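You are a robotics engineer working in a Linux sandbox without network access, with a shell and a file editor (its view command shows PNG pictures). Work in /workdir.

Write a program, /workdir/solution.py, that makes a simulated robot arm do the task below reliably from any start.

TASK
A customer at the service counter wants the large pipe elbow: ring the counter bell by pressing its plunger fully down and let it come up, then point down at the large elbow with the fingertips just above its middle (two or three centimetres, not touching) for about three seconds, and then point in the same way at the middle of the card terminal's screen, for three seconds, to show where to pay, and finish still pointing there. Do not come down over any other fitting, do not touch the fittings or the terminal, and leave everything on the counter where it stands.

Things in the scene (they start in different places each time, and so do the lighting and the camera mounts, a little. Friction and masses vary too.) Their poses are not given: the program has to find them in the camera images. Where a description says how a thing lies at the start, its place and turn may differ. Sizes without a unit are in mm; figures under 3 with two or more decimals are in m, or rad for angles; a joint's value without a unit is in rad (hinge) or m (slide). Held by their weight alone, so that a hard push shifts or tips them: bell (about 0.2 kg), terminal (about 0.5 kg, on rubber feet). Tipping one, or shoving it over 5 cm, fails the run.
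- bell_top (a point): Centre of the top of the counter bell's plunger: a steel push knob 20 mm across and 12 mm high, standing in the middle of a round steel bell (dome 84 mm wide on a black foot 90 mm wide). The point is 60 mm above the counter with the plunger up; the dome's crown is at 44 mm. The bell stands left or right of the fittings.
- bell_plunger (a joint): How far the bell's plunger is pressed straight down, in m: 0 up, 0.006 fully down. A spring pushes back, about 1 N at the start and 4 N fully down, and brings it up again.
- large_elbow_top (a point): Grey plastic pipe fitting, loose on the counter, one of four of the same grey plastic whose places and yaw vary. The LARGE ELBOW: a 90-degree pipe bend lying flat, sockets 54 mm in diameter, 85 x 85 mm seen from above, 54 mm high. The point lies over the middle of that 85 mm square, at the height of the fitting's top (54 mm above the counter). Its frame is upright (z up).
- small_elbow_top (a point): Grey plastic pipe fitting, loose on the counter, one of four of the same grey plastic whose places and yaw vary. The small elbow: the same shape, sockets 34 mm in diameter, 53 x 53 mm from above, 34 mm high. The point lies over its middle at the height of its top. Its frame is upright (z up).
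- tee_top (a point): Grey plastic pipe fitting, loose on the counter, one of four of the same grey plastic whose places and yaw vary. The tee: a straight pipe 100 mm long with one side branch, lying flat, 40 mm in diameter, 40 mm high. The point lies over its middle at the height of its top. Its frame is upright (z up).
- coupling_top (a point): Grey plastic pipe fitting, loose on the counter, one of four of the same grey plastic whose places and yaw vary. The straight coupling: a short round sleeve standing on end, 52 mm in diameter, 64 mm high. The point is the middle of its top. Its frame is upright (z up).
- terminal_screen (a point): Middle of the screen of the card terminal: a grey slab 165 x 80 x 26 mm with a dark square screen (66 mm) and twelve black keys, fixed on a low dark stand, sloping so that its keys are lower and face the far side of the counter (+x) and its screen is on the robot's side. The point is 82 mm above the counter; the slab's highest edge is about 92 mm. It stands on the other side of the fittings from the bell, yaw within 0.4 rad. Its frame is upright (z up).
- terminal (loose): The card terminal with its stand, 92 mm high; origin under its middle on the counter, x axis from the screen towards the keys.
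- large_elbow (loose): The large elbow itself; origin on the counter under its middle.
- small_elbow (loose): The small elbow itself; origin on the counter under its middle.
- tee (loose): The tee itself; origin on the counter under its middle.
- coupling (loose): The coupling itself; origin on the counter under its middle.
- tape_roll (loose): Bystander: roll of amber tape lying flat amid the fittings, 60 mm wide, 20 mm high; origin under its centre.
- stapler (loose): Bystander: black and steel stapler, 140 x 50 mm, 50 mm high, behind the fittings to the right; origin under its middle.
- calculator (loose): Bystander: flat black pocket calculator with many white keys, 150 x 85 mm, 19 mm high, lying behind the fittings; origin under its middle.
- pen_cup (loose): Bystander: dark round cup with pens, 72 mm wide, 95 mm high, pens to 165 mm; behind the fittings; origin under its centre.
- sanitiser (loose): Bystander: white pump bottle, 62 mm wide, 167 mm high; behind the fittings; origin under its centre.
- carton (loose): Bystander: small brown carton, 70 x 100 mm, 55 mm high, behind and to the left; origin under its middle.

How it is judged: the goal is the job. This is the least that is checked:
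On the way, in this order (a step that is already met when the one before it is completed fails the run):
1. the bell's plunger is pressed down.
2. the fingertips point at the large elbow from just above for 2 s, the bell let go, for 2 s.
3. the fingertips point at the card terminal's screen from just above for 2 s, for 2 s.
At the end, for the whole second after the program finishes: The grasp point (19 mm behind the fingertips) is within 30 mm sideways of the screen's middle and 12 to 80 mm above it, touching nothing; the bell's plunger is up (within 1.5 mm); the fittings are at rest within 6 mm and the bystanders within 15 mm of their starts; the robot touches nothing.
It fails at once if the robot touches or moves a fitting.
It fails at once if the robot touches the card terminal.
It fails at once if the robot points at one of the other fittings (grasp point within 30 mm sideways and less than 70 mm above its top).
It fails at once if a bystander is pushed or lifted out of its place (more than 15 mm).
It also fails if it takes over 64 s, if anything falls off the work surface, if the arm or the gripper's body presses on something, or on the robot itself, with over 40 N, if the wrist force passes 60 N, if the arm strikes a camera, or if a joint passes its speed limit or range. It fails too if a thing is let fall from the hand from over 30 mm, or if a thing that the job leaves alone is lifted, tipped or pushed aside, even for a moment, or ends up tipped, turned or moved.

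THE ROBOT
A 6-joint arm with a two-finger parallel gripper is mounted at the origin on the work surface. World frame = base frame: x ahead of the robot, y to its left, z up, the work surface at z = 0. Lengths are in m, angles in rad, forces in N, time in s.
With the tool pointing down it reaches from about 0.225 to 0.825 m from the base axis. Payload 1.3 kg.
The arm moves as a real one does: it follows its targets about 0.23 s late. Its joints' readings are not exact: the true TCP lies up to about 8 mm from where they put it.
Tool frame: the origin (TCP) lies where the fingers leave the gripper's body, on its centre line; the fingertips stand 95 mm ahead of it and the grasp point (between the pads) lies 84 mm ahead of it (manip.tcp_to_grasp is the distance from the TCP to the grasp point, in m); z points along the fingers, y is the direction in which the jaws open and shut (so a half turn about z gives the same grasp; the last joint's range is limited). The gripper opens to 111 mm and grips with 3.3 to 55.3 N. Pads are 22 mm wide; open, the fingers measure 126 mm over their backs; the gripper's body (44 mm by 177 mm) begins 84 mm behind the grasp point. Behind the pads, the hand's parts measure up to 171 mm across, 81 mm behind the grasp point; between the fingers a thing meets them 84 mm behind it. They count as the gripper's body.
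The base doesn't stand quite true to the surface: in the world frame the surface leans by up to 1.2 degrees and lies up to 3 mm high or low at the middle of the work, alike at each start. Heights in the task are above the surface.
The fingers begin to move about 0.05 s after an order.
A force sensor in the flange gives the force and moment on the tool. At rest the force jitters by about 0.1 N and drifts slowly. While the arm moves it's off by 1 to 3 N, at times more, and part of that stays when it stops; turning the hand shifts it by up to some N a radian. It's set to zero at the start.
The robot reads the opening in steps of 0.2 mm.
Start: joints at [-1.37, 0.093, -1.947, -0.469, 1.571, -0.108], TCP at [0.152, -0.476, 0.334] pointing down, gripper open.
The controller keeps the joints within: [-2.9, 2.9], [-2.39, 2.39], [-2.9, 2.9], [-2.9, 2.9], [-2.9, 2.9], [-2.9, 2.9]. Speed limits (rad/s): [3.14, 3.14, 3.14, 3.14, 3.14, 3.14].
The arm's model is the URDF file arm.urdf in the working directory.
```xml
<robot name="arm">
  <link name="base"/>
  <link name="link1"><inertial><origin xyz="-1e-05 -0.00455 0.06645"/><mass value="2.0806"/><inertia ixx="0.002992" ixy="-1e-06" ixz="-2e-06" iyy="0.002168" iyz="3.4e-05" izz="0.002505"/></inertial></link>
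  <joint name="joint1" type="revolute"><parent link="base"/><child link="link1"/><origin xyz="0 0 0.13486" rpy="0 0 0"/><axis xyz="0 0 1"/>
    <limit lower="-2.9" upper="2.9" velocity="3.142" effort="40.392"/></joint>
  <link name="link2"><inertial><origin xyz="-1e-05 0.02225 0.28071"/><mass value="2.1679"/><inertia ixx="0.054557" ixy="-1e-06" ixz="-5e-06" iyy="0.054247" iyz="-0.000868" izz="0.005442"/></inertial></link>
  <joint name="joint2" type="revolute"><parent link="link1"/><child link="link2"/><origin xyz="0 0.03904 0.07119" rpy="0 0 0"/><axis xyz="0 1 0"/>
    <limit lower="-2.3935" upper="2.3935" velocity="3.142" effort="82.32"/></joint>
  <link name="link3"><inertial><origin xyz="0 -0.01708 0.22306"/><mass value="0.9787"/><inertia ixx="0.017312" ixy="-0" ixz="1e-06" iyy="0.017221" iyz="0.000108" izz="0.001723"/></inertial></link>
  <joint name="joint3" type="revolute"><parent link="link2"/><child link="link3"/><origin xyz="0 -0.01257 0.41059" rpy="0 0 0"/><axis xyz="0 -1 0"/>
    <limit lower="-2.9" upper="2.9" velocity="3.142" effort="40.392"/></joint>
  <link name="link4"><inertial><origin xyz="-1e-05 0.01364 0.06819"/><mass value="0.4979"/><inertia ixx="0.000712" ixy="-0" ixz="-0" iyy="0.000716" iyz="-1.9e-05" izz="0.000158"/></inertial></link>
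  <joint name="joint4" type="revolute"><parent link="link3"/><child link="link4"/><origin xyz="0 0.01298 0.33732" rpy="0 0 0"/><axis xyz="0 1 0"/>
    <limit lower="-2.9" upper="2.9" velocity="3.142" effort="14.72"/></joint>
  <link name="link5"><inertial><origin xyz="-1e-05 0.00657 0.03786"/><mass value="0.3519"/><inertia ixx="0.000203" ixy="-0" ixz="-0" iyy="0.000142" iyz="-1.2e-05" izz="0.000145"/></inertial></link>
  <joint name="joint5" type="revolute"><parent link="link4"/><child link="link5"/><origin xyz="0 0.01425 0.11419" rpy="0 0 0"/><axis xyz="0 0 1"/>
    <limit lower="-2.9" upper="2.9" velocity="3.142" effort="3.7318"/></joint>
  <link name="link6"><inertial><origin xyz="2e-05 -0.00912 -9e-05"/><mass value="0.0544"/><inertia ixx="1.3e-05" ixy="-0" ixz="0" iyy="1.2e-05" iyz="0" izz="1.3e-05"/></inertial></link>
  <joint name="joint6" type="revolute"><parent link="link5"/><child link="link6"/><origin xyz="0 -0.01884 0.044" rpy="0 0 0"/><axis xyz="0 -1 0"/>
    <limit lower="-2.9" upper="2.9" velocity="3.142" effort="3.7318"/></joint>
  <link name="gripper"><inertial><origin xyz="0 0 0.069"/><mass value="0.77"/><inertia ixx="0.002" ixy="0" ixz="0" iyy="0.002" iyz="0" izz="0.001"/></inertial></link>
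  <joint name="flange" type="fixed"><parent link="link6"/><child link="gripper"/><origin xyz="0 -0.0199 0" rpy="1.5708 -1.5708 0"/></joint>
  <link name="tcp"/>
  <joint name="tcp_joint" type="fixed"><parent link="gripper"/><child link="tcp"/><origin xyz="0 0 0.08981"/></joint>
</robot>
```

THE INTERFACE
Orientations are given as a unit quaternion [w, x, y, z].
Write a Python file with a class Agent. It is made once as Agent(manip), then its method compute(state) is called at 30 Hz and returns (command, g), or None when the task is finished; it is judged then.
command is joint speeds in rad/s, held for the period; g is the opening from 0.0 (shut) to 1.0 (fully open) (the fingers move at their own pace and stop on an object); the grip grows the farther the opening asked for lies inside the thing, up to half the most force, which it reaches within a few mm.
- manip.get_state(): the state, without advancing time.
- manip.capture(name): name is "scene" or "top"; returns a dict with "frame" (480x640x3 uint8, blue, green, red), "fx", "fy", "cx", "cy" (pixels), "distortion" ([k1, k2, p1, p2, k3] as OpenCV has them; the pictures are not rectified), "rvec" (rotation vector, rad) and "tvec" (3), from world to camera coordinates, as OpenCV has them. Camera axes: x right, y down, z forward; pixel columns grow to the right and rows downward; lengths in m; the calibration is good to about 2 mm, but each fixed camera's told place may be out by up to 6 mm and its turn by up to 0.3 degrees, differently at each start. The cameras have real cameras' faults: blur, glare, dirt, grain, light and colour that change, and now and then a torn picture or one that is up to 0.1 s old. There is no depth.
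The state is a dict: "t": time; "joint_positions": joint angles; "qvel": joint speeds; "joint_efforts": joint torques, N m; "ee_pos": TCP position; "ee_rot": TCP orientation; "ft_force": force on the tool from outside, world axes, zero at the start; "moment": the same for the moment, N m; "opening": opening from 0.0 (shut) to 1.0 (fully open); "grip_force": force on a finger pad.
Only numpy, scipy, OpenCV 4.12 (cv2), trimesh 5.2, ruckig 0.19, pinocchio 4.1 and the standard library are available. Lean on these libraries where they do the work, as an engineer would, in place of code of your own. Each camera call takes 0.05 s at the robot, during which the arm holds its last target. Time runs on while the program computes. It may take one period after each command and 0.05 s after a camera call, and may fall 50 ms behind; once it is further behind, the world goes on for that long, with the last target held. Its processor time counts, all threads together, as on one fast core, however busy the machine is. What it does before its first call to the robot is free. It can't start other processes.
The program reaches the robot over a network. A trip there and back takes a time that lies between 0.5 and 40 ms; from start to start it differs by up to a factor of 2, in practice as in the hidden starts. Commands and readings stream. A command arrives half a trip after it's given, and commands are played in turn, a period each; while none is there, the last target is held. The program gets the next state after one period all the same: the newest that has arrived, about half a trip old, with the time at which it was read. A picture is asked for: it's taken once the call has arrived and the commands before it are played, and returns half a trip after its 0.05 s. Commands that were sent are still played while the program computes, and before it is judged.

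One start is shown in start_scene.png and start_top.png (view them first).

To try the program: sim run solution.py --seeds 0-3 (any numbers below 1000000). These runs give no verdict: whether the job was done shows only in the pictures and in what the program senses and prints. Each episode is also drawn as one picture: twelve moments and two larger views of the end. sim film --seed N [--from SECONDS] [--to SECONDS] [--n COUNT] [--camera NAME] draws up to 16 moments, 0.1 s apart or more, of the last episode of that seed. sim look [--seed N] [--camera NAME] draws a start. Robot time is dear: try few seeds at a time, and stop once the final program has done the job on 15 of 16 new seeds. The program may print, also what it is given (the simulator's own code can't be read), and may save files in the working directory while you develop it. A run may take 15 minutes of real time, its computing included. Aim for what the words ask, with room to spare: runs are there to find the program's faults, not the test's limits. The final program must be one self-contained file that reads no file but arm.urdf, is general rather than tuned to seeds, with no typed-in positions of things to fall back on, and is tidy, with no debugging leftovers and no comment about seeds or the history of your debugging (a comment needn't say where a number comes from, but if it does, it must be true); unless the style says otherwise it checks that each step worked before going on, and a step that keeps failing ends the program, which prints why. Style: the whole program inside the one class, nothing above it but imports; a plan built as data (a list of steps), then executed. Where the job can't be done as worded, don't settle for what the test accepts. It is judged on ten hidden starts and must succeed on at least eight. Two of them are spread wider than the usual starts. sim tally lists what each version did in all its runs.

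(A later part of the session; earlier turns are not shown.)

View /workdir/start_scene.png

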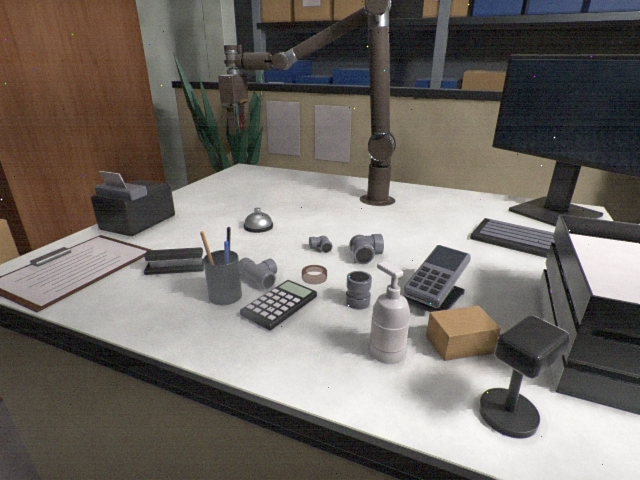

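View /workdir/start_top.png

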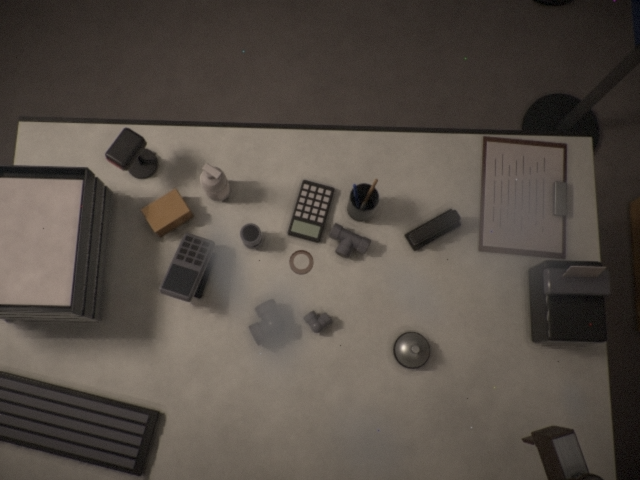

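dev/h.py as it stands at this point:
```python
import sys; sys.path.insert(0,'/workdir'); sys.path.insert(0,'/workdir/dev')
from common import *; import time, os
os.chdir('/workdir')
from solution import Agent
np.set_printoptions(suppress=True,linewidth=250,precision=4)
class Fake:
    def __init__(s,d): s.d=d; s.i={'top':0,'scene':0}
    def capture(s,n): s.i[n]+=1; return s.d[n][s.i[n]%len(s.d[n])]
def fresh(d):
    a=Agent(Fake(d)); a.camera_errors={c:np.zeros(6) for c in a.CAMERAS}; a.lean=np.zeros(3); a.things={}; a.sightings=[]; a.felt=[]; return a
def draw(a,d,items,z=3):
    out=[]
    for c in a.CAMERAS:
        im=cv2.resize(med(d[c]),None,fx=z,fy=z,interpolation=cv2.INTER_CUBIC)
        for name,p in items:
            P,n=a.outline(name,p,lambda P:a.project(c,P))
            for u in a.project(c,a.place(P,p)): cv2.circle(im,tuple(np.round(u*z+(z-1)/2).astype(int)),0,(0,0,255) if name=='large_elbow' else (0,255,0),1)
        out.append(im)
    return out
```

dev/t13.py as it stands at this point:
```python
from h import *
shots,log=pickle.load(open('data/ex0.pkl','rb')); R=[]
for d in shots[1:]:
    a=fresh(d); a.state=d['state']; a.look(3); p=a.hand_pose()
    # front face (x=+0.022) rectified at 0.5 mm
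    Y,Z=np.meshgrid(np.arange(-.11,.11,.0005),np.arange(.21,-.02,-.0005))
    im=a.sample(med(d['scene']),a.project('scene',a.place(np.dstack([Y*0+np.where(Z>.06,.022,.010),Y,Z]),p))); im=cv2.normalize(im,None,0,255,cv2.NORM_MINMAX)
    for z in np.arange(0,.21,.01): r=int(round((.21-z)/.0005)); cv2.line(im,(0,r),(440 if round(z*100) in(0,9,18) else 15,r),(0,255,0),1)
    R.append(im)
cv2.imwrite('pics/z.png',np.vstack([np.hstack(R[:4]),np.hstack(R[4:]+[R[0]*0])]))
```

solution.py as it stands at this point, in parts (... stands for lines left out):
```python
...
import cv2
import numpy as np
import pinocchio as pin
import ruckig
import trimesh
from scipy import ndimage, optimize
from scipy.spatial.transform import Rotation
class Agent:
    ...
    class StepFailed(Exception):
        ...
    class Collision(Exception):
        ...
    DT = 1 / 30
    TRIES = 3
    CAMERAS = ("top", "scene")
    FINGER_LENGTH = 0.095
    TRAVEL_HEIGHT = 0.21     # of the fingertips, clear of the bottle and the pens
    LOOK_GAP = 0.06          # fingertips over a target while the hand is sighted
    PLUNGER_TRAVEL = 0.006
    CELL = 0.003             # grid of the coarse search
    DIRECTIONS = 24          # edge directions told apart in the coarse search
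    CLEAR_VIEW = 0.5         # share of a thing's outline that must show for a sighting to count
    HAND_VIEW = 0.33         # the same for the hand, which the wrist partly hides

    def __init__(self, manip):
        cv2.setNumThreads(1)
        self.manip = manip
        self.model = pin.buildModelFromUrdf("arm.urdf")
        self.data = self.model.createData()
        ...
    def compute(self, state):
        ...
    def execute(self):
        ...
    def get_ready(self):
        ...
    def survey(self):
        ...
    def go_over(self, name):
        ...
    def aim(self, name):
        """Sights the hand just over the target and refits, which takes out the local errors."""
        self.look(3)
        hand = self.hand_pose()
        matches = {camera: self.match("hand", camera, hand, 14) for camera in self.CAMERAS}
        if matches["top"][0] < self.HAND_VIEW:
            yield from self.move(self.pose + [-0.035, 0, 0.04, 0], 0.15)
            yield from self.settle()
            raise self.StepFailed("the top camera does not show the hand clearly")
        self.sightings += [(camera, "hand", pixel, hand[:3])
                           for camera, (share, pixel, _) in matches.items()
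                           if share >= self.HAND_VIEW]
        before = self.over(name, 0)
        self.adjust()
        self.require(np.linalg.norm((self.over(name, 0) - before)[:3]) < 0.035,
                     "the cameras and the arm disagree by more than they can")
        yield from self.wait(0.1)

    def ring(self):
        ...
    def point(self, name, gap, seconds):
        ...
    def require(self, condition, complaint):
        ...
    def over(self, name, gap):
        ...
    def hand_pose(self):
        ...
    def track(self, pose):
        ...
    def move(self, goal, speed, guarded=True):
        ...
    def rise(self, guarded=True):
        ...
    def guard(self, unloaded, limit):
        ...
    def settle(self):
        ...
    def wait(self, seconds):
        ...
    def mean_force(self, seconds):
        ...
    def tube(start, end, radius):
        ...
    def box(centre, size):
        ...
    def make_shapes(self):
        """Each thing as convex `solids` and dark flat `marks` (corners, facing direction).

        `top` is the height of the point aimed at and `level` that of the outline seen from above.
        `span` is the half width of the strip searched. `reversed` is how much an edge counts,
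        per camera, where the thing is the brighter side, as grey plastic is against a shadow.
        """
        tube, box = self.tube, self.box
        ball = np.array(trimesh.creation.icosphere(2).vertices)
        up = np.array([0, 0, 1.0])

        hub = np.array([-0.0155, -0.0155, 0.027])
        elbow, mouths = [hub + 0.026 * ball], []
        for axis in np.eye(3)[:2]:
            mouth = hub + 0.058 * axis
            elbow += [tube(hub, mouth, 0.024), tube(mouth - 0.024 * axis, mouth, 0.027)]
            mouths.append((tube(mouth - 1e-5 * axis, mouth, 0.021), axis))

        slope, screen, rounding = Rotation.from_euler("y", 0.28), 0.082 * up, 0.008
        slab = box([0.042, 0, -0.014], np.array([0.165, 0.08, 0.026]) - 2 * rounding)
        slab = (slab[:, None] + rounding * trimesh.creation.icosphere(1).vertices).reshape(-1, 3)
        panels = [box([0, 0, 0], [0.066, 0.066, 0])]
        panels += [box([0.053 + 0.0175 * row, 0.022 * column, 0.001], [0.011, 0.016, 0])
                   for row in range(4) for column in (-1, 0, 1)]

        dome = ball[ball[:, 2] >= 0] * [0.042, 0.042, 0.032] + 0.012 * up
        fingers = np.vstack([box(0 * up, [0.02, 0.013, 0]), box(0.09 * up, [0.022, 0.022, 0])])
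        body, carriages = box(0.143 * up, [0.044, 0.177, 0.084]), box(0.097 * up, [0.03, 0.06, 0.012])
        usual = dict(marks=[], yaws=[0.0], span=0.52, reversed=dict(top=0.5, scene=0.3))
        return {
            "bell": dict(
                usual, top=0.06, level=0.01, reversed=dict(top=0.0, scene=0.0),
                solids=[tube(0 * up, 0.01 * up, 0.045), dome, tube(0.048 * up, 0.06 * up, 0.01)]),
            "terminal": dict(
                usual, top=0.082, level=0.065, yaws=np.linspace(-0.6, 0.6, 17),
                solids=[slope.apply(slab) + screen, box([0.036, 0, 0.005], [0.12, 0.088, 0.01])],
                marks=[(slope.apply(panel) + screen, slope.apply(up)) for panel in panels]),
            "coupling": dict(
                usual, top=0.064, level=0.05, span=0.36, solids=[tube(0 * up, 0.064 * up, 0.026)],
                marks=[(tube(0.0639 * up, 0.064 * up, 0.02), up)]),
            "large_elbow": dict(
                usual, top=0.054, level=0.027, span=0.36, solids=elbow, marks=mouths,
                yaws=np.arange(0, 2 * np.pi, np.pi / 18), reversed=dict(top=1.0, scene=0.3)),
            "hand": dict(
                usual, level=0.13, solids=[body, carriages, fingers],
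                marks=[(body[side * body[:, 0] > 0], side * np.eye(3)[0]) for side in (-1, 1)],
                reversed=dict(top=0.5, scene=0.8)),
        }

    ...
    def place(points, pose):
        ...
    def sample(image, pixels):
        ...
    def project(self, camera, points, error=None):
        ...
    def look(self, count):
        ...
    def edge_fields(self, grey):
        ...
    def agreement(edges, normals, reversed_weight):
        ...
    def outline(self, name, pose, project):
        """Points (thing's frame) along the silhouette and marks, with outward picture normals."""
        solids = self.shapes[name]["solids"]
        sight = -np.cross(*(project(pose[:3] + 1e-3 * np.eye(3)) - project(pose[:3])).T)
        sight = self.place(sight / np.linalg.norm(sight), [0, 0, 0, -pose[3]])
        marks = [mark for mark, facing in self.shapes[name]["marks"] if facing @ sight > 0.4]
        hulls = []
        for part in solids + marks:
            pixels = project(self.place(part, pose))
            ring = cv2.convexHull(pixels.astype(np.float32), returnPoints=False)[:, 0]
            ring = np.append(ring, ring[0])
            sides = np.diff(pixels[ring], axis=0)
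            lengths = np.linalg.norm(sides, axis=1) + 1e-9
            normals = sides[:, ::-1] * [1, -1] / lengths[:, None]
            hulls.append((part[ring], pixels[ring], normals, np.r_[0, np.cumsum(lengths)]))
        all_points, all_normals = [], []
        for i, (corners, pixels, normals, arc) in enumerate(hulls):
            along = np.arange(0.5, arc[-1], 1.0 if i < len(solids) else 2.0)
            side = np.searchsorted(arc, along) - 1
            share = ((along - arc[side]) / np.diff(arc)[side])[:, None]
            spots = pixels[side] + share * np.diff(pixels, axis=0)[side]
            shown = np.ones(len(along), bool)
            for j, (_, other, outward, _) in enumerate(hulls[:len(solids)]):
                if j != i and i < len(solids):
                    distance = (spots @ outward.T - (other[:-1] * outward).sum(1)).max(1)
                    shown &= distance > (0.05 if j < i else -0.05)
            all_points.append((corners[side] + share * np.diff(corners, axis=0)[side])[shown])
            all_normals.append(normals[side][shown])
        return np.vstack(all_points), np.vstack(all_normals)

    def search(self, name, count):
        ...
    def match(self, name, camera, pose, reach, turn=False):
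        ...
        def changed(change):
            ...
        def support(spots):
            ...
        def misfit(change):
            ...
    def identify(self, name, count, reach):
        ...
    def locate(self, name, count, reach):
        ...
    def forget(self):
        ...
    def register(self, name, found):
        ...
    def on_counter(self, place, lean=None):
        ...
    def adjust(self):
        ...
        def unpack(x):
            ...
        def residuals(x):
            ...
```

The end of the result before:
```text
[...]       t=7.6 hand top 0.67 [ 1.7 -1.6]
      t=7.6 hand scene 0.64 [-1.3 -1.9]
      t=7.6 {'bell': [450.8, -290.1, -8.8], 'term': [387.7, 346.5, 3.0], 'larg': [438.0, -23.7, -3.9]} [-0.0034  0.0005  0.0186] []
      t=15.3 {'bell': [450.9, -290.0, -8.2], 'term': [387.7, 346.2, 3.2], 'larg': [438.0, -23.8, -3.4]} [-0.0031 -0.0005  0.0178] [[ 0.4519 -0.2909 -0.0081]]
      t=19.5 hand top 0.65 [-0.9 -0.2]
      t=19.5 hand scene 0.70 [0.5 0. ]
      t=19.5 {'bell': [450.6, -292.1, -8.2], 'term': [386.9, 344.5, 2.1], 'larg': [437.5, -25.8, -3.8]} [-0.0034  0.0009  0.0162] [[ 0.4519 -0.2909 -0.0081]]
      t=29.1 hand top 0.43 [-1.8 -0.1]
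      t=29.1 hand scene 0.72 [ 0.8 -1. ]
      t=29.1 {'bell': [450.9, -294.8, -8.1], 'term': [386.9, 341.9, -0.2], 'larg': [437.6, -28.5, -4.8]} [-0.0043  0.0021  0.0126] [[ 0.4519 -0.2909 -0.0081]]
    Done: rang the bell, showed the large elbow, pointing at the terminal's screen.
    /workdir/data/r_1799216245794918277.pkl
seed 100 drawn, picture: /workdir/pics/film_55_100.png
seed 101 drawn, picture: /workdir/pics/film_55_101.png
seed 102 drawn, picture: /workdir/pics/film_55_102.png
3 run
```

```bash
cd /workdir; cat > dev/t17.py <<'E'
from h import *
import glob
def shots(f):
    rec,ch,tr=pickle.load(open(f,'rb')); out=[]
    for k in range(10,len(rec),6):
        out.append(dict(state=rec[k][2],top=[c for n,c,_ in rec[k:k+6] if n=='top'],scene=[c for n,c,_ in rec[k:k+6] if n=='scene']))
    return dict(top=[c for n,c,_ in rec[:10] if n=='top'],scene=[c for n,c,_ in rec[:10] if n=='scene']),out,ch,tr
if __name__=='__main__':
  R=[];Q=[]
  for f in sorted(glob.glob('data/r_*')):
    d0,S,ch,tr=shots(f)
    for d in S:
        a=fresh(d); a.state=d['state']; a.look(3); p=a.hand_pose(); c='top'
        s,px,_=a.match('hand',c,p,14); off=px-a.project(c,p[:3]+[0,0,.13]); print('%.2f'%s,off.round(1))
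        P,n=a.outline('hand',p,lambda P:a.project(c,P)); uv=a.project(c,a.place(P,p))+off; ctr=np.round(uv.mean(0))
        im=cv2.resize(cv2.getRectSubPix(med(d[c]),(121,121),tuple(map(float,ctr))),None,fx=3,fy=3,interpolation=cv2.INTER_CUBIC); im=cv2.normalize(im,None,0,255,cv2.NORM_MINMAX)
        for u in uv[::2]: cv2.circle(im,tuple(np.round((u-ctr+60)*3+1).astype(int)),0,(0,255,0),-1)
        R.append(im)
    for name,st,d,th in ch:
        a.state=st; uv=a.project('scene',a.hand_pose()[:3]-[0,0,.02]); Q.append(cv2.resize(cv2.getRectSubPix(med(d['scene']),(73,73),tuple(map(float,uv))),(363,363),interpolation=cv2.INTER_CUBIC))
  Q+=[Q[0]*0]; cv2.imwrite('pics/z.png',np.vstack([np.hstack(x) for x in(R[:5],R[5:10],Q[:5],Q[5:10])]))
E
cd dev; python t17.py
```

View /workdir/pics/z.png

```text
0.65 [ 6.6 -0. ]
0.59 [ 5.8 -0.9]
0.31 [ 4.1 -0.9]
0.40 [ 1.9 -0.9]
0.43 [ 0.4 -1.9]
0.50 [ 1.8 -2. ]
0.51 [ 1.8 -0.9]
0.67 [-0.4 -4.2]
0.65 [-1.6 -4.2]
0.45 [-3.3 -3.7]
```

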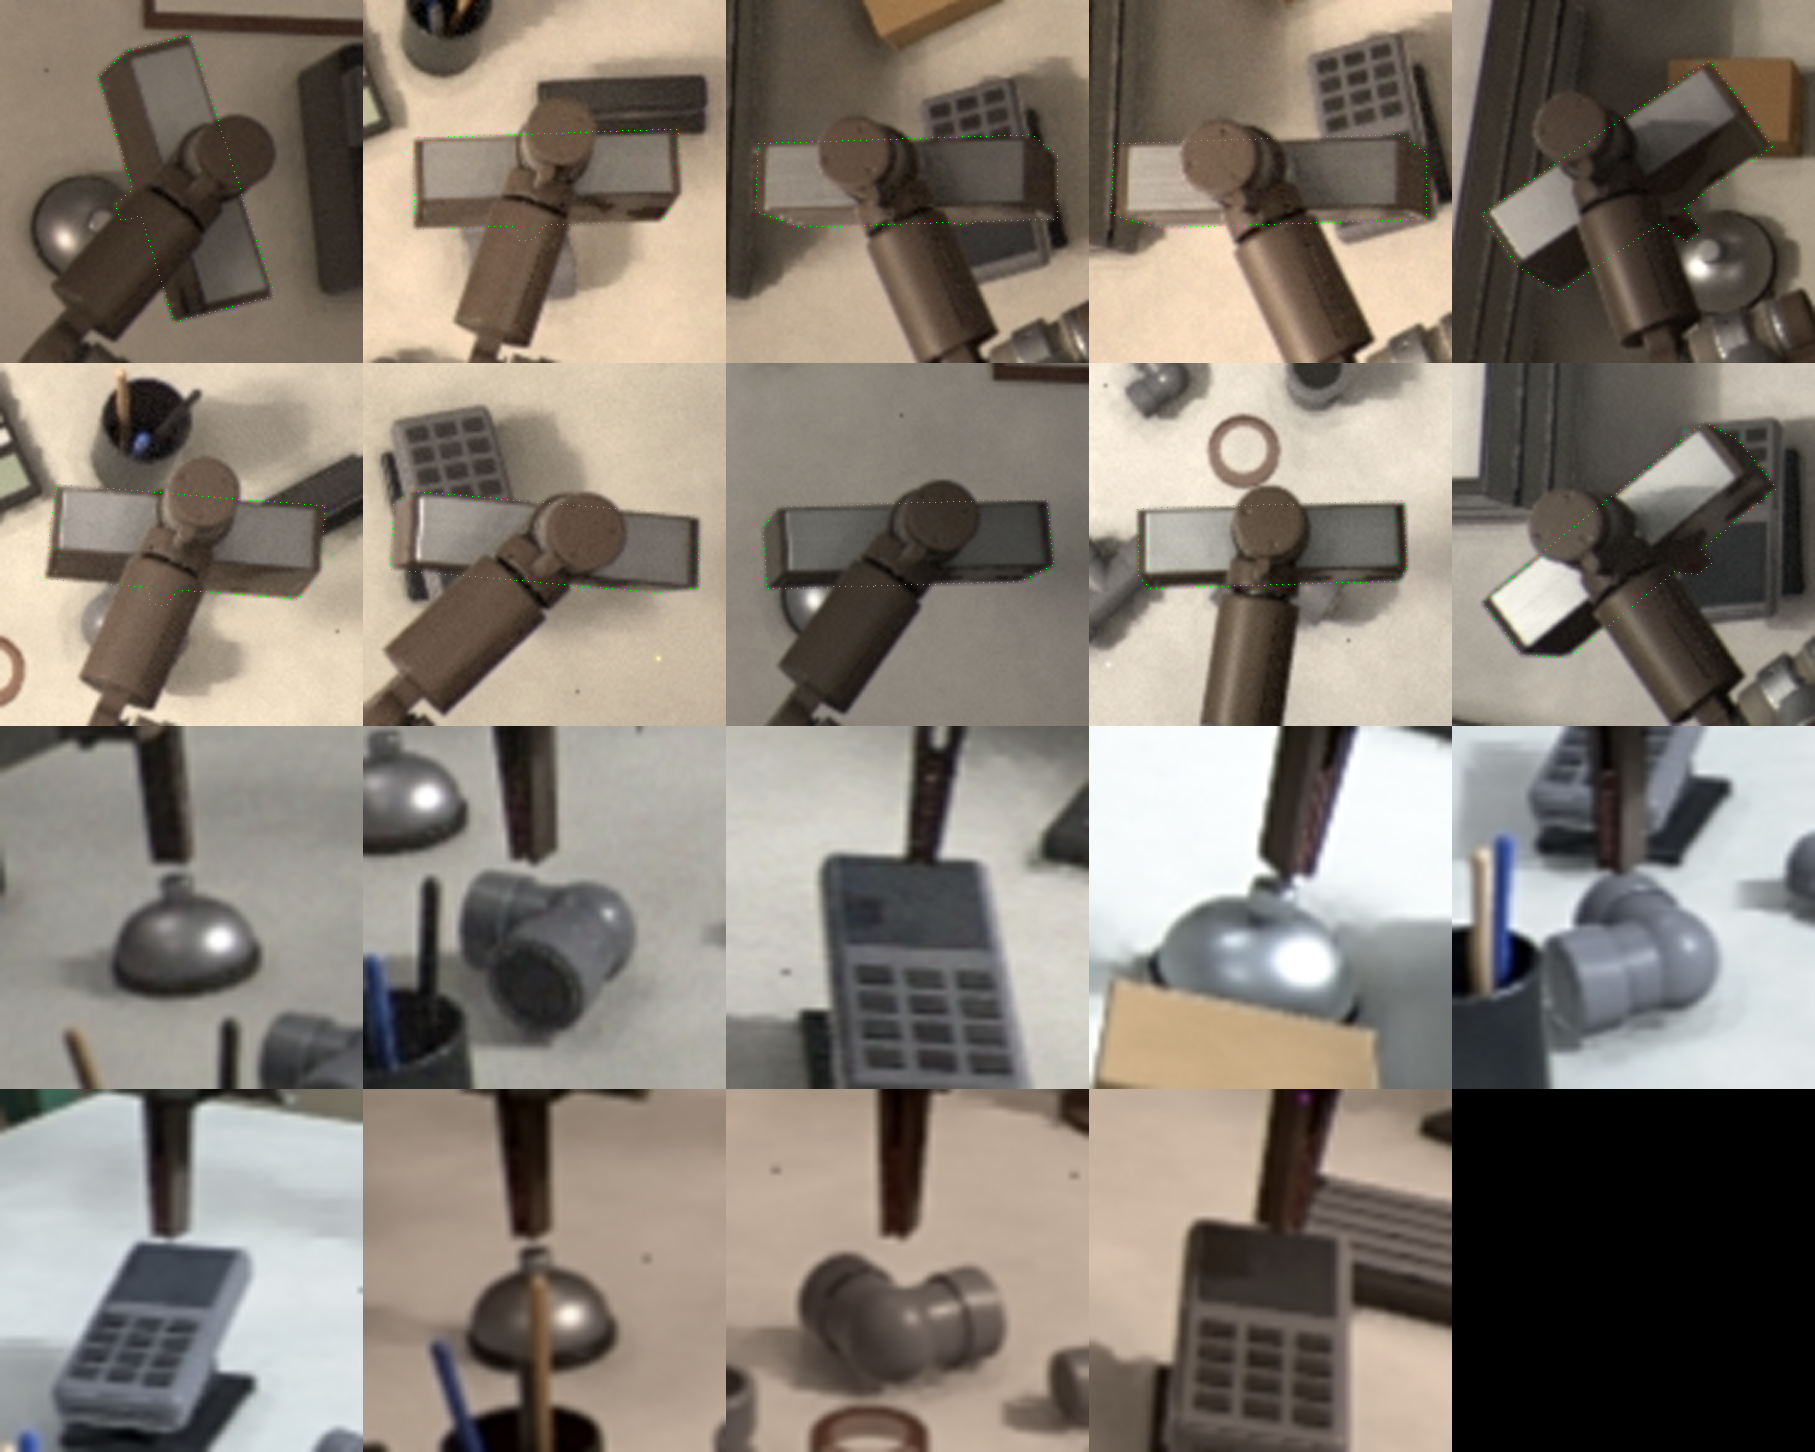

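```bash
cd /workdir; python - <<'E'
s=open('solution.py').read()
s=s.replace("Each thing as convex `solids` and dark flat `marks` (corners, facing direction).","Each thing as convex `solids` and flat `marks` (corners, facing, 1 if dark, -1 if light).")
s=s.replace("mouth, 0.021), axis))","mouth, 0.021), axis, 1))").replace("slope.apply(up)) for panel","slope.apply(up), 1) for panel").replace("0.064 * up, 0.02), up)]","0.064 * up, 0.02), up, 1)]")
s=s.replace("""        body, carriages = box(0.143 * up, [0.044, 0.177, 0.084]), box(0.097 * up, [0.03, 0.06, 0.012])
""","""        carriages = box(0.097 * up, [0.03, 0.06, 0.012])
        body = box(0.143 * up, [0.044, 0.177, 0.084])
        wrist = tube(0.21 * up, WZ * up, WR)
        faces = [(body[side * body[:, 0] > 0], side * np.eye(3)[0], 1) for side in (-1, 1)]
        faces.append((box(0.185 * up, [PW, PL, 0]), up, -1))
""")
i=s.index("                usual, level=0.13"); j=s.index("        }\n",i)
s=s[:i]+"""                usual, level=0.13, solids=[body, carriages, fingers, wrist], marks=faces,
                reversed=dict(top=RV, scene=0.8)),
"""+s[j:]
s=s.replace("""        marks = [mark for mark, facing in self.shapes[name]["marks"] if facing @ sight > 0.4]
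        hulls = []
        for part in solids + marks:
""","""        parts = [(solid, 1) for solid in solids]
        parts += [(mark, shade) for mark, facing, shade in self.shapes[name]["marks"]
                  if facing @ sight > 0.4]
        hulls = []
        for part, shade in parts:
""").replace("normals = sides[:, ::-1] * [1, -1] / lengths[:, None]","normals = shade * sides[:, ::-1] * [1, -1] / lengths[:, None]")
s=s.replace("with outward picture normals.","with normals towards the light side.".replace("with normals towards the light side.","with dark-to-light normals."))
open('solution.py','w').write(s)
E
cat > dev/t18.py <<'E'
from h import *
import glob, solution
from t17 import shots
S=pickle.load(open('data/ex0.pkl','rb'))[0][1:]
for f in sorted(glob.glob('data/r_*')): S+=shots(f)[1]
p=dict(WZ=.28,WR=.024,PW=.04,PL=.165,RV=.3); solution.__dict__.update(p); A=[]
for d in S: a=fresh(d); a.state=d['state']; a.look(3); A.append(a)
def ev(p,full=False):
    solution.__dict__.update(p); sh=A[0].make_shapes(); o=[]
    for a in A:
        a.shapes=sh; h=a.hand_pose(); s,px,_=a.match('hand','top',h,9)
        if full:
            off=px-a.project('top',h[:3]+[0,0,.13]); P,n=a.outline('hand',h,lambda P:a.project('top',P)); uv=a.project('top',a.place(P,h)); g=np.array(list(np.ndindex(29,29)))-14.; g=g[np.linalg.norm(g-off,axis=1)>3]
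            riv=np.max([a.agreement(a.sample(a.edges['top'],uv+g[:,None]+k*n),n,p['RV']) for k in(-.6,0,.6)],0).mean(1).max(); s2,px2,_=a.match('hand','scene',h,9)
            print('%.2f rival %.2f'%(s,riv),off.round(1),'scene %.2f'%s2,(px2-a.project('scene',h[:3]+[0,0,.13])).round(1))
        o.append(s)
    return np.mean(o)
b=ev(p)
for it in range(4):
    for k,d in dict(WZ=.004,WR=.001,PW=.001,PL=.0015).items():
        for sg in(1,-1):
            q=dict(p); q[k]+=sg*d; c=ev(q)
            if c>b: b,p=c,q; break
print(p,b); ev(p,True)
E
cd dev; python t18.py
```

```text
{'WZ': 0.264, 'WR': 0.022, 'PW': 0.04, 'PL': 0.1635, 'RV': 0.3} 0.5763814860634318
0.62 rival 0.46 [-3.8  1.3] scene 0.62 [-1.4  1.1]
0.53 rival 0.33 [-4.   2.2] scene 0.52 [-0.8 -0.4]
0.66 rival 0.49 [-4.8  2.3] scene 0.57 [-0.8  0.6]
0.64 rival 0.46 [-4.3  1.1] scene 0.61 [-0.8  1.6]
0.56 rival 0.33 [-4.6  0.8] scene 0.64 [-0.7  0.3]
0.61 rival 0.46 [-5.2  2.3] scene 0.58 [-0.5  0.3]
0.66 rival 0.46 [-4.7  1.2] scene 0.66 [-0.5  0.4]
0.66 rival 0.39 [6.7 0.1] scene 0.54 [-0.4 -4.5]
0.60 rival 0.38 [ 5.5 -0.8] scene 0.65 [-0.6 -4.5]
0.40 rival 0.29 [ 4.1 -1. ] scene 0.64 [ 2.  -3.5]
0.43 rival 0.35 [ 3.9 -1.1] scene 0.59 [ 2.1 -3.9]
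0.46 rival 0.32 [ 0.1 -1.9] scene 0.60 [ 1.4 -1.6]
0.59 rival 0.37 [ 1.7 -1.9] scene 0.63 [-1.7 -2. ]
0.55 rival 0.40 [ 1.4 -1. ] scene 0.63 [-1.6 -1.3]
0.66 rival 0.46 [-0.8 -4.2] scene 0.63 [-1.7 -1.7]
0.66 rival 0.46 [-1.8 -4.1] scene 0.65 [-1.3 -1.7]
0.50 rival 0.30 [-3.4 -3.7] scene 0.64 [-0.7 -2.7]
```

```bash
cd /workdir; python - <<'E'
s=open('solution.py').read()
s=s.replace("WZ * up, WR","0.264 * up, 0.022").replace("[PW, PL, 0]","[0.04, 0.164, 0]").replace("top=RV","top=0.3")
i=s.index("        self.look(3)\n        hand"); j=s.index("        before = self.over")
s=s[:i]+'''        self.look(3)
        hand = self.hand_pose()
        known = {camera for camera, thing, _, _ in self.sightings if thing == "hand"}
        seen = {}
        for camera in self.CAMERAS:
            share, pixel, _ = self.match("hand", camera, hand, 4 if camera in known else 12)
            if share > self.HAND_VIEW:
                seen[camera] = pixel
        if not seen or "top" not in known | set(seen):
            yield from self.move(self.pose + [-0.035, 0, 0.04, 0], 0.15)
            yield from self.settle()
            raise self.StepFailed("the cameras do not show the hand clearly")
        self.sightings += [(camera, "hand", pixel, hand[:3]) for camera, pixel in seen.items()]
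'''+s[j:]
s=s.replace("HAND_VIEW = 0.33 ","HAND_VIEW = 0.36 ")
open('solution.py','w').write(s)
E
mkdir -p old; mv data/r_* old/; cat solution.py dev/wrap.txt > dev/logged.py; sim run dev/logged.py --seeds 103-106 | cut -c1-200
```

```text
seed 103: ran (36.58 s, 2.99 s of it while the program computed)
  peaks (forces smoothed over 0.04 s; joint_speed as a share of its limit): {'wrist_N': 7.5, 'joint_speed': 0.37}
  printed:
      t=1.0 {'bell': [519.7, 355.7, 2.2], 'term': [489.9, -243.7, -1.2], 'larg': [450.5, 181.4, 1.1]} [0.0001 0.0011 0.0056] []
      t=9.2 hand top 0.43 [-1.1 -1.4]
      t=9.2 hand scene 0.55 [ 0.9 -2.1]
      t=9.2 {'bell': [517.4, 354.6, -3.2], 'term': [488.1, -246.2, -5.0], 'larg': [448.3, 179.8, -3.8]} [-0.0043  0.0017  0.003 ] []
      t=16.6 {'bell': [517.2, 354.0, -0.4], 'term': [488.0, -245.6, -4.8], 'larg': [448.7, 179.9, -1.9]} [-0.003   0.0035  0.0071] [[ 5.183e-01  3.557e-01 -1.000e-04]]
      t=20.9 hand top 0.59 [-0.3 -0.4]
      t=20.9 hand scene 0.60 [-1.  1.]
      t=20.9 {'bell': [516.4, 353.9, -0.3], 'term': [485.9, -245.4, -2.3], 'larg': [447.1, 180.2, -1.0]} [-0.0015  0.0019  0.0033] [[ 5.183e-01  3.557e-01 -1.000e-04]]
      t=30.2 hand top 0.54 [1. 1.]
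      t=30.2 hand scene 0.55 [ 0.3 -1.6]
      t=30.2 {'bell': [517.9, 355.9, -0.2], 'term': [488.5, -243.8, -4.6], 'larg': [448.9, 181.6, -1.6]} [-0.0028  0.0017  0.0073] [[ 5.183e-01  3.557e-01 -1.000e-04]]
    Done: rang the bell, showed the large elbow, pointing at the terminal's screen.
    /workdir/data/r_1799216389170644693.pkl
seed 104: ran (34.88 s, 2.42 s of it while the program computed)
  peaks (forces smoothed over 0.04 s; joint_speed as a share of its limit): {'wrist_N': 7.88, 'joint_speed': 0.28}
  printed:
      t=1.0 {'bell': [553.3, -215.1, -1.6], 'term': [456.3, 252.6, 1.1], 'larg': [417.9, -101.4, -1.2]} [-0.0004  0.0024  0.0063] []
      t=7.6 hand top 0.59 [-0.2 -0.6]
      t=7.6 hand scene 0.67 [ 0.4 -2.4]
      t=7.6 {'bell': [553.2, -216.4, -7.9], 'term': [456.1, 252.4, -3.6], 'larg': [417.5, -102.3, -7.2]} [-0.0059  0.0031  0.0099] []
      t=15.2 {'bell': [553.3, -216.2, -7.3], 'term': [456.2, 252.2, -3.3], 'larg': [417.6, -102.3, -6.7]} [-0.0055  0.0039  0.0093] [[ 0.5543 -0.2171 -0.0072]]
      t=19.1 hand top 0.67 [-0.6  0.1]
      t=19.1 hand scene 0.69 [0.2 0.8]
      t=19.1 {'bell': [553.0, -217.4, -7.0], 'term': [455.8, 251.5, -2.0], 'larg': [417.3, -103.3, -5.8]} [-0.0047  0.0003  0.0105] [[ 0.5543 -0.2171 -0.0072]]
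      t=28.6 hand top 0.49 [-0.8  0.4]
      t=28.6 hand scene 0.68 [1.  0.5]
      t=28.6 {'bell': [553.1, -218.8, -7.0], 'term': [456.5, 249.8, -0.9], 'larg': [417.7, -104.6, -5.5]} [-0.0041 -0.0002  0.0129] [[ 0.5543 -0.2171 -0.0072]]
    Done: rang the bell, showed the large elbow, pointing at the terminal's screen.
    /workdir/data/r_1799216389086270802.pkl
seed 105: ran (36.72 s, 2.56 s of it while the program computed)
  peaks (forces smoothed over 0.04 s; joint_speed as a share of its limit): {'wrist_N': 8.16, 'joint_speed': 0.41}
  printed:
      t=1.0 {'bell': [407.0, 378.9, 7.7], 'term': [428.5, -348.3, -2.0], 'larg': [530.5, -183.2, -0.3]} [ 0.0023 -0.0049  0.0131] []
      t=8.9 hand top 0.49 [-2.  -3.7]
      t=8.9 hand scene 0.57 [ 1.9 -2.7]
      t=8.9 {'bell': [400.3, 376.2, -1.6], 'term': [423.7, -354.1, -7.8], 'larg': [525.8, -188.3, -6.6]} [-0.0049 -0.0017  0.0085] []
      t=16.4 {'bell': [400.6, 376.0, -0.0], 'term': [423.5, -353.3, -7.3], 'larg': [525.5, -187.7, -5.9]} [-0.004  -0.0025  0.0099] [[4.012e-01 3.772e-01 2.000e-04]]
      t=21.7 hand top 0.64 [1.4 0. ]
      t=21.7 hand scene 0.62 [-0.6 -1.1]
      t=21.7 {'bell': [401.7, 379.6, 0.3], 'term': [423.7, -350.5, -10.2], 'larg': [526.0, -184.6, -8.0]} [-0.0053 -0.002   0.0143] [[4.012e-01 3.772e-01 2.000e-04]]
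      t=30.4 hand top 0.59 [0.4 1. ]
      t=30.4 hand scene 0.53 [ 0.3 -0.3]
      t=30.4 {'bell': [403.1, 379.7, 0.3], 'term': [425.8, -349.8, -10.1], 'larg': [528.0, -184.0, -7.9]} [-0.0053 -0.0017  0.0143] [[4.012e-01 3.772e-01 2.000e-04]]
    Done: rang the bell, showed the large elbow, pointing at the terminal's screen.
    /workdir/data/r_1799216389181742119.pkl
seed 106: ran (36.16 s, 2.49 s of it while the program computed)
  peaks (forces smoothed over 0.04 s; joint_speed as a share of its limit): {'wrist_N': 7.48, 'joint_speed': 0.35}
  printed:
      t=1.0 {'bell': [515.3, -401.5, -4.4], 'term': [427.1, 343.1, 5.2], 'larg': [397.8, -193.1, -1.8]} [0.0008 0.0014 0.013 ] []
      t=7.6 hand top 0.55 [ 3.3 -1. ]
      t=7.6 hand scene 0.52 [-2.1 -3. ]
      t=7.6 {'bell': [514.3, -395.8, -11.4], 'term': [426.5, 349.3, 1.8], 'larg': [396.7, -187.1, -8.0]} [-0.0043  0.0033  0.0181] []
      t=15.2 {'bell': [514.3, -395.5, -10.2], 'term': [426.6, 348.8, 2.1], 'larg': [396.9, -187.1, -7.2]} [-0.0035  0.0043  0.0171] [[ 0.5152 -0.3968 -0.0101]]
      t=20.2 hand top 0.68 [-0.6 -1.3]
      t=20.2 hand scene 0.65 [-0.2  1.1]
      t=20.2 {'bell': [511.8, -397.2, -10.0], 'term': [423.0, 348.9, 2.8], 'larg': [393.9, -188.3, -6.5]} [-0.0031  0.0013  0.0173] [[ 0.5152 -0.3968 -0.0101]]
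      t=29.9 hand top 0.52 [-2.  -0.3]
      t=29.9 hand scene 0.60 [ 1.9 -1.7]
      t=29.9 {'bell': [512.3, -400.5, -10.1], 'term': [423.2, 345.5, -1.0], 'larg': [394.3, -191.9, -7.9]} [-0.0051  0.0036  0.0126] [[ 0.5152 -0.3968 -0.0101]]
    Done: rang the bell, showed the large elbow, pointing at the terminal's screen.
    /workdir/data/r_1799216389207348715.pkl
seed 103 drawn, picture: /workdir/pics/film_59_103.png
seed 104 drawn, picture: /workdir/pics/film_59_104.png
seed 105 drawn, picture: /workdir/pics/film_59_105.png
seed 106 drawn, picture: /workdir/pics/film_59_106.png
4 run
```

```bash
cd /workdir; cat > dev/t19.py <<'E'
from h import *
import glob
from t17 import shots
for f in sorted(glob.glob('old/r_*')+glob.glob('data/r_*')):
    d0,S,ch,tr=shots(f); a=fresh(d0); list(a.survey()); 
    px={c:a.match('bell',c,a.things['bell'],3) for c in a.CAMERAS}; a.manip=Fake(ch[-1][2]); a.look(3)
    o=' '.join('%s %.2f %s'%(c,a.match('bell',c,a.things['bell'],3)[0],(a.match('bell',c,a.things['bell'],3)[1]-px[c][1]).round(2)) for c in a.CAMERAS)
    t0=ch[0][1]['t']; k=(tr[:,0]>t0)&(tr[:,0]<t0+6.5); T=tr[k]; f=T[:,7]-T[:10,7].mean(); z=1000*(T[:,3]-T[:,3].min()); dn=np.arange(len(z))<=z.argmin()
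    print('bell shift px',o,'| F at 8,5,3,1,0 mm',[round(float(np.median(f[dn&(abs(z-h)<.5)])),1) for h in(8,5,3,1)],round(f.max(),1),'time at stop %.2f'%((z<.3).sum()/30))
    for name,st,d,th in ch[1:]:
        a.state=st; p=a.hand_pose(); zz=-.0035+.0135*p[1]-.003*(p[0]-.45); still=(np.linalg.norm(tr[:,1:4]-p[:3],axis=1)<.003)
        print('    ',name,'gap vs touched plane %.1f mm'%(1000*(p[2]-zz-a.shapes[name]['top'])),'held %.1f s'%(still.sum()/30))
E
cd dev; python t19.py
```

View /workdir/pics/film_59_103.png

```text
bell shift px top 0.92 [-0.72  1.42] scene 0.86 [ 1.18 -0.27] | F at 8,5,3,1,0 mm [0.0, 1.1, 2.5, 3.4] 7.6 time at stop 1.03
     large_elbow gap vs touched plane 24.7 mm held 3.7 s
     terminal gap vs touched plane 23.7 mm held 3.3 s
bell shift px top 0.65 [0.67 1.34] scene 0.52 [-0.88 -0.89] | F at 8,5,3,1,0 mm [-0.4, 1.5, 2.1, 3.1] 7.1 time at stop 1.10
     large_elbow gap vs touched plane 24.5 mm held 3.7 s
     terminal gap vs touched plane 26.6 mm held 3.3 s
bell shift px top 0.87 [0.75 1.1 ] scene 0.84 [-0.95 -0.74] | F at 8,5,3,1,0 mm [-0.1, 1.1, 2.5, 3.3] 7.9 time at stop 1.00
     large_elbow gap vs touched plane 22.5 mm held 3.6 s
     terminal gap vs touched plane 22.3 mm held 3.3 s
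bell shift px top 0.92 [-1.07  1.03] scene 0.83 [ 1.45 -0.19] | F at 8,5,3,1,0 mm [-0.1, 1.6, 2.4, 3.7] 7.4 time at stop 1.07
     large_elbow gap vs touched plane 23.8 mm held 3.7 s
     terminal gap vs touched plane 22.0 mm held 3.3 s
bell shift px top 0.92 [-0.94  1.1 ] scene 0.85 [ 1.3  -0.18] | F at 8,5,3,1,0 mm [0.0, 0.9, 2.3, 3.1] 7.7 time at stop 1.03
     large_elbow gap vs touched plane 22.8 mm held 3.6 s
     terminal gap vs touched plane 22.7 mm held 3.3 s
bell shift px top 0.53 [1.24 1.24] scene 0.42 [-0.62 -0.95] | F at 8,5,3,1,0 mm [-0.0, 1.3, 2.6, 3.5] 7.0 time at stop 1.07
     large_elbow gap vs touched plane 23.0 mm held 3.7 s
     terminal gap vs touched plane 24.8 mm held 3.3 s
bell shift px top 0.90 [-0.78  1.17] scene 0.78 [ 1.3  -0.21] | F at 8,5,3,1,0 mm [0.1, 1.3, 2.6, 3.7] 8.6 time at stop 1.00
     large_elbow gap vs touched plane 25.7 mm held 3.7 s
     terminal gap vs touched plane 22.9 mm held 3.3 s
```

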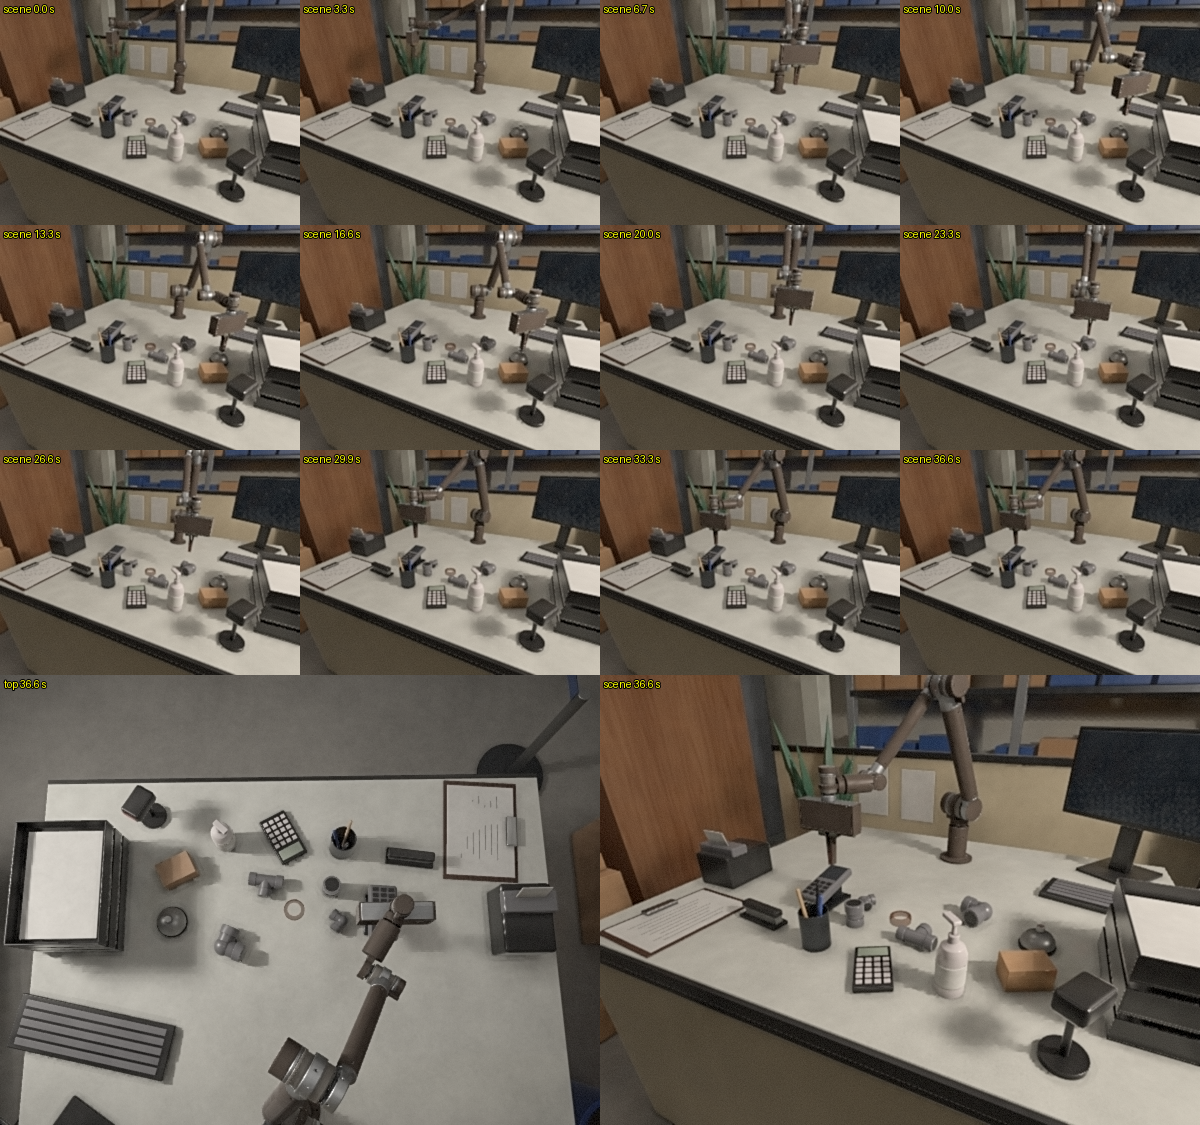

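```bash
cd /workdir; cat > dev/t20.py <<'E'
from h import *
import glob
from t17 import shots
f=sorted(glob.glob('data/r_*'))[int(sys.argv[1])]
d0,S,ch,tr=shots(f); t0=ch[0][1]['t']; T=tr[(tr[:,0]>t0)&(tr[:,0]<t0+9)]; r=T[0,1:3]/np.linalg.norm(T[0,1:3]); R=np.array([r,[-r[1],r[0]]]); z0=T[:,3].min()
for l in T[60::2]:
    if l[3]-z0<.012: print('%.2f cmd %5.1f z %5.1f'%(l[0],1000*(l[10]-z0),1000*(l[3]-z0)),'rad,tan mm',(1000*R@(l[1:3]-T[0,1:3])).round(1),'F',(R@(l[5:7]-T[:10,5:7].mean(0))).round(1),round(l[7]-T[:10,7].mean(),1))
E
cd dev; python t20.py 0
```

```text
11.68 cmd   6.7 z   7.5 rad,tan mm [-0.  -0.1] F [-0.2  0.3] 0.1
11.75 cmd   6.3 z   7.1 rad,tan mm [-0.  -0.2] F [-0.3  0.5] 0.1
11.82 cmd   5.9 z   6.7 rad,tan mm [-0.  -0.1] F [-0.6  0.8] 0.1
11.88 cmd   5.5 z   6.4 rad,tan mm [-0.  -0.1] F [-0.5  0.2] 0.0
11.95 cmd   5.1 z   6.1 rad,tan mm [ 0.  -0.1] F [-1.4  0.6] 1.1
12.02 cmd   4.7 z   5.8 rad,tan mm [ 0.  -0.1] F [-1.5  0.1] 1.1
12.08 cmd   4.3 z   5.4 rad,tan mm [ 0.1 -0.1] F [-1.5  0.2] 1.1
12.15 cmd   3.9 z   5.0 rad,tan mm [ 0.1 -0.1] F [-1.1  0.3] 0.9
12.22 cmd   3.5 z   4.7 rad,tan mm [ 0.2 -0.1] F [-1.3  0.5] 1.3
12.28 cmd   3.1 z   4.3 rad,tan mm [ 0.2 -0.1] F [-0.8  0.2] 1.7
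12.35 cmd   2.7 z   3.9 rad,tan mm [ 0.2 -0.1] F [-0.8  0.2] 2.1
12.42 cmd   2.3 z   3.5 rad,tan mm [ 0.2 -0.1] F [-1.1  0.3] 2.3
12.48 cmd   1.9 z   3.1 rad,tan mm [ 0.2 -0.1] F [-1.5  0.2] 2.5
12.55 cmd   1.5 z   2.7 rad,tan mm [ 0.2 -0.1] F [-1.2  0.2] 2.6
12.62 cmd   1.1 z   2.4 rad,tan mm [ 0.3 -0.1] F [-1.2  0.2] 2.9
12.68 cmd   0.7 z   2.0 rad,tan mm [ 0.3 -0.1] F [-1.3  0.5] 2.7
12.75 cmd   0.3 z   1.6 rad,tan mm [ 0.3 -0.1] F [-1.7  0.4] 3.1
12.82 cmd  -0.1 z   1.2 rad,tan mm [ 0.3 -0. ] F [-1.4  0.7] 3.4
12.88 cmd  -0.5 z   0.8 rad,tan mm [ 0.3 -0. ] F [-1.2  0.2] 3.2
12.95 cmd  -0.9 z   0.4 rad,tan mm [ 0.3 -0. ] F [-1.3  0.5] 3.8
13.02 cmd  -1.3 z   0.1 rad,tan mm [ 0.4 -0. ] F [-1.8  0.5] 5.0
13.08 cmd  -1.7 z   0.1 rad,tan mm [ 0.7 -0.1] F [-1.5  0.4] 5.5
13.15 cmd  -1.7 z   0.1 rad,tan mm [ 1.  -0.1] F [-2.2  0.3] 6.0
13.22 cmd  -1.7 z   0.0 rad,tan mm [ 1.2 -0.2] F [-2.1  0.6] 6.8
13.28 cmd  -1.7 z   0.0 rad,tan mm [ 1.5 -0.2] F [-2.6  0.7] 7.0
13.35 cmd  -1.7 z   0.0 rad,tan mm [ 1.6 -0.2] F [-2.3  0.5] 7.2
13.42 cmd  -1.7 z   0.0 rad,tan mm [ 1.6 -0.2] F [-2.4  0.5] 7.4
13.48 cmd  -1.7 z   0.0 rad,tan mm [ 1.7 -0.2] F [-2.5  0.3] 7.3
13.55 cmd  -1.5 z   0.0 rad,tan mm [ 1.7 -0.2] F [-2.2  0.4] 7.4
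13.62 cmd  -0.3 z   0.0 rad,tan mm [ 1.7 -0.2] F [-2.5  0.3] 7.3
13.68 cmd   2.3 z   0.0 rad,tan mm [ 1.7 -0.2] F [-2.3  0.3] 7.3
13.75 cmd   5.6 z   0.0 rad,tan mm [ 1.7 -0.2] F [-2.7  0.4] 7.4
13.82 cmd   9.0 z   0.0 rad,tan mm [ 1.7 -0.2] F [-2.3  0.5] 7.3
13.88 cmd  12.3 z   0.1 rad,tan mm [ 1.7 -0.2] F [1.1 0.3] 6.7
13.95 cmd  15.6 z   0.1 rad,tan mm [ 0.3 -0.2] F [1.3 0.5] 3.7
14.02 cmd  18.5 z   0.6 rad,tan mm [-1.6  0. ] F [ 1.7 -0.2] 2.8
14.08 cmd  20.0 z   3.0 rad,tan mm [-2.8  0.1] F [1.5 0.1] 1.9
14.15 cmd  20.3 z   5.8 rad,tan mm [-3.8  0.2] F [1.  0.4] 0.6
14.22 cmd  20.3 z   8.3 rad,tan mm [-4.5  0.3] F [-0.6  0.3] -0.7
14.28 cmd  20.3 z  11.4 rad,tan mm [-3.7  0.3] F [-0.7  0.6] -0.6
```

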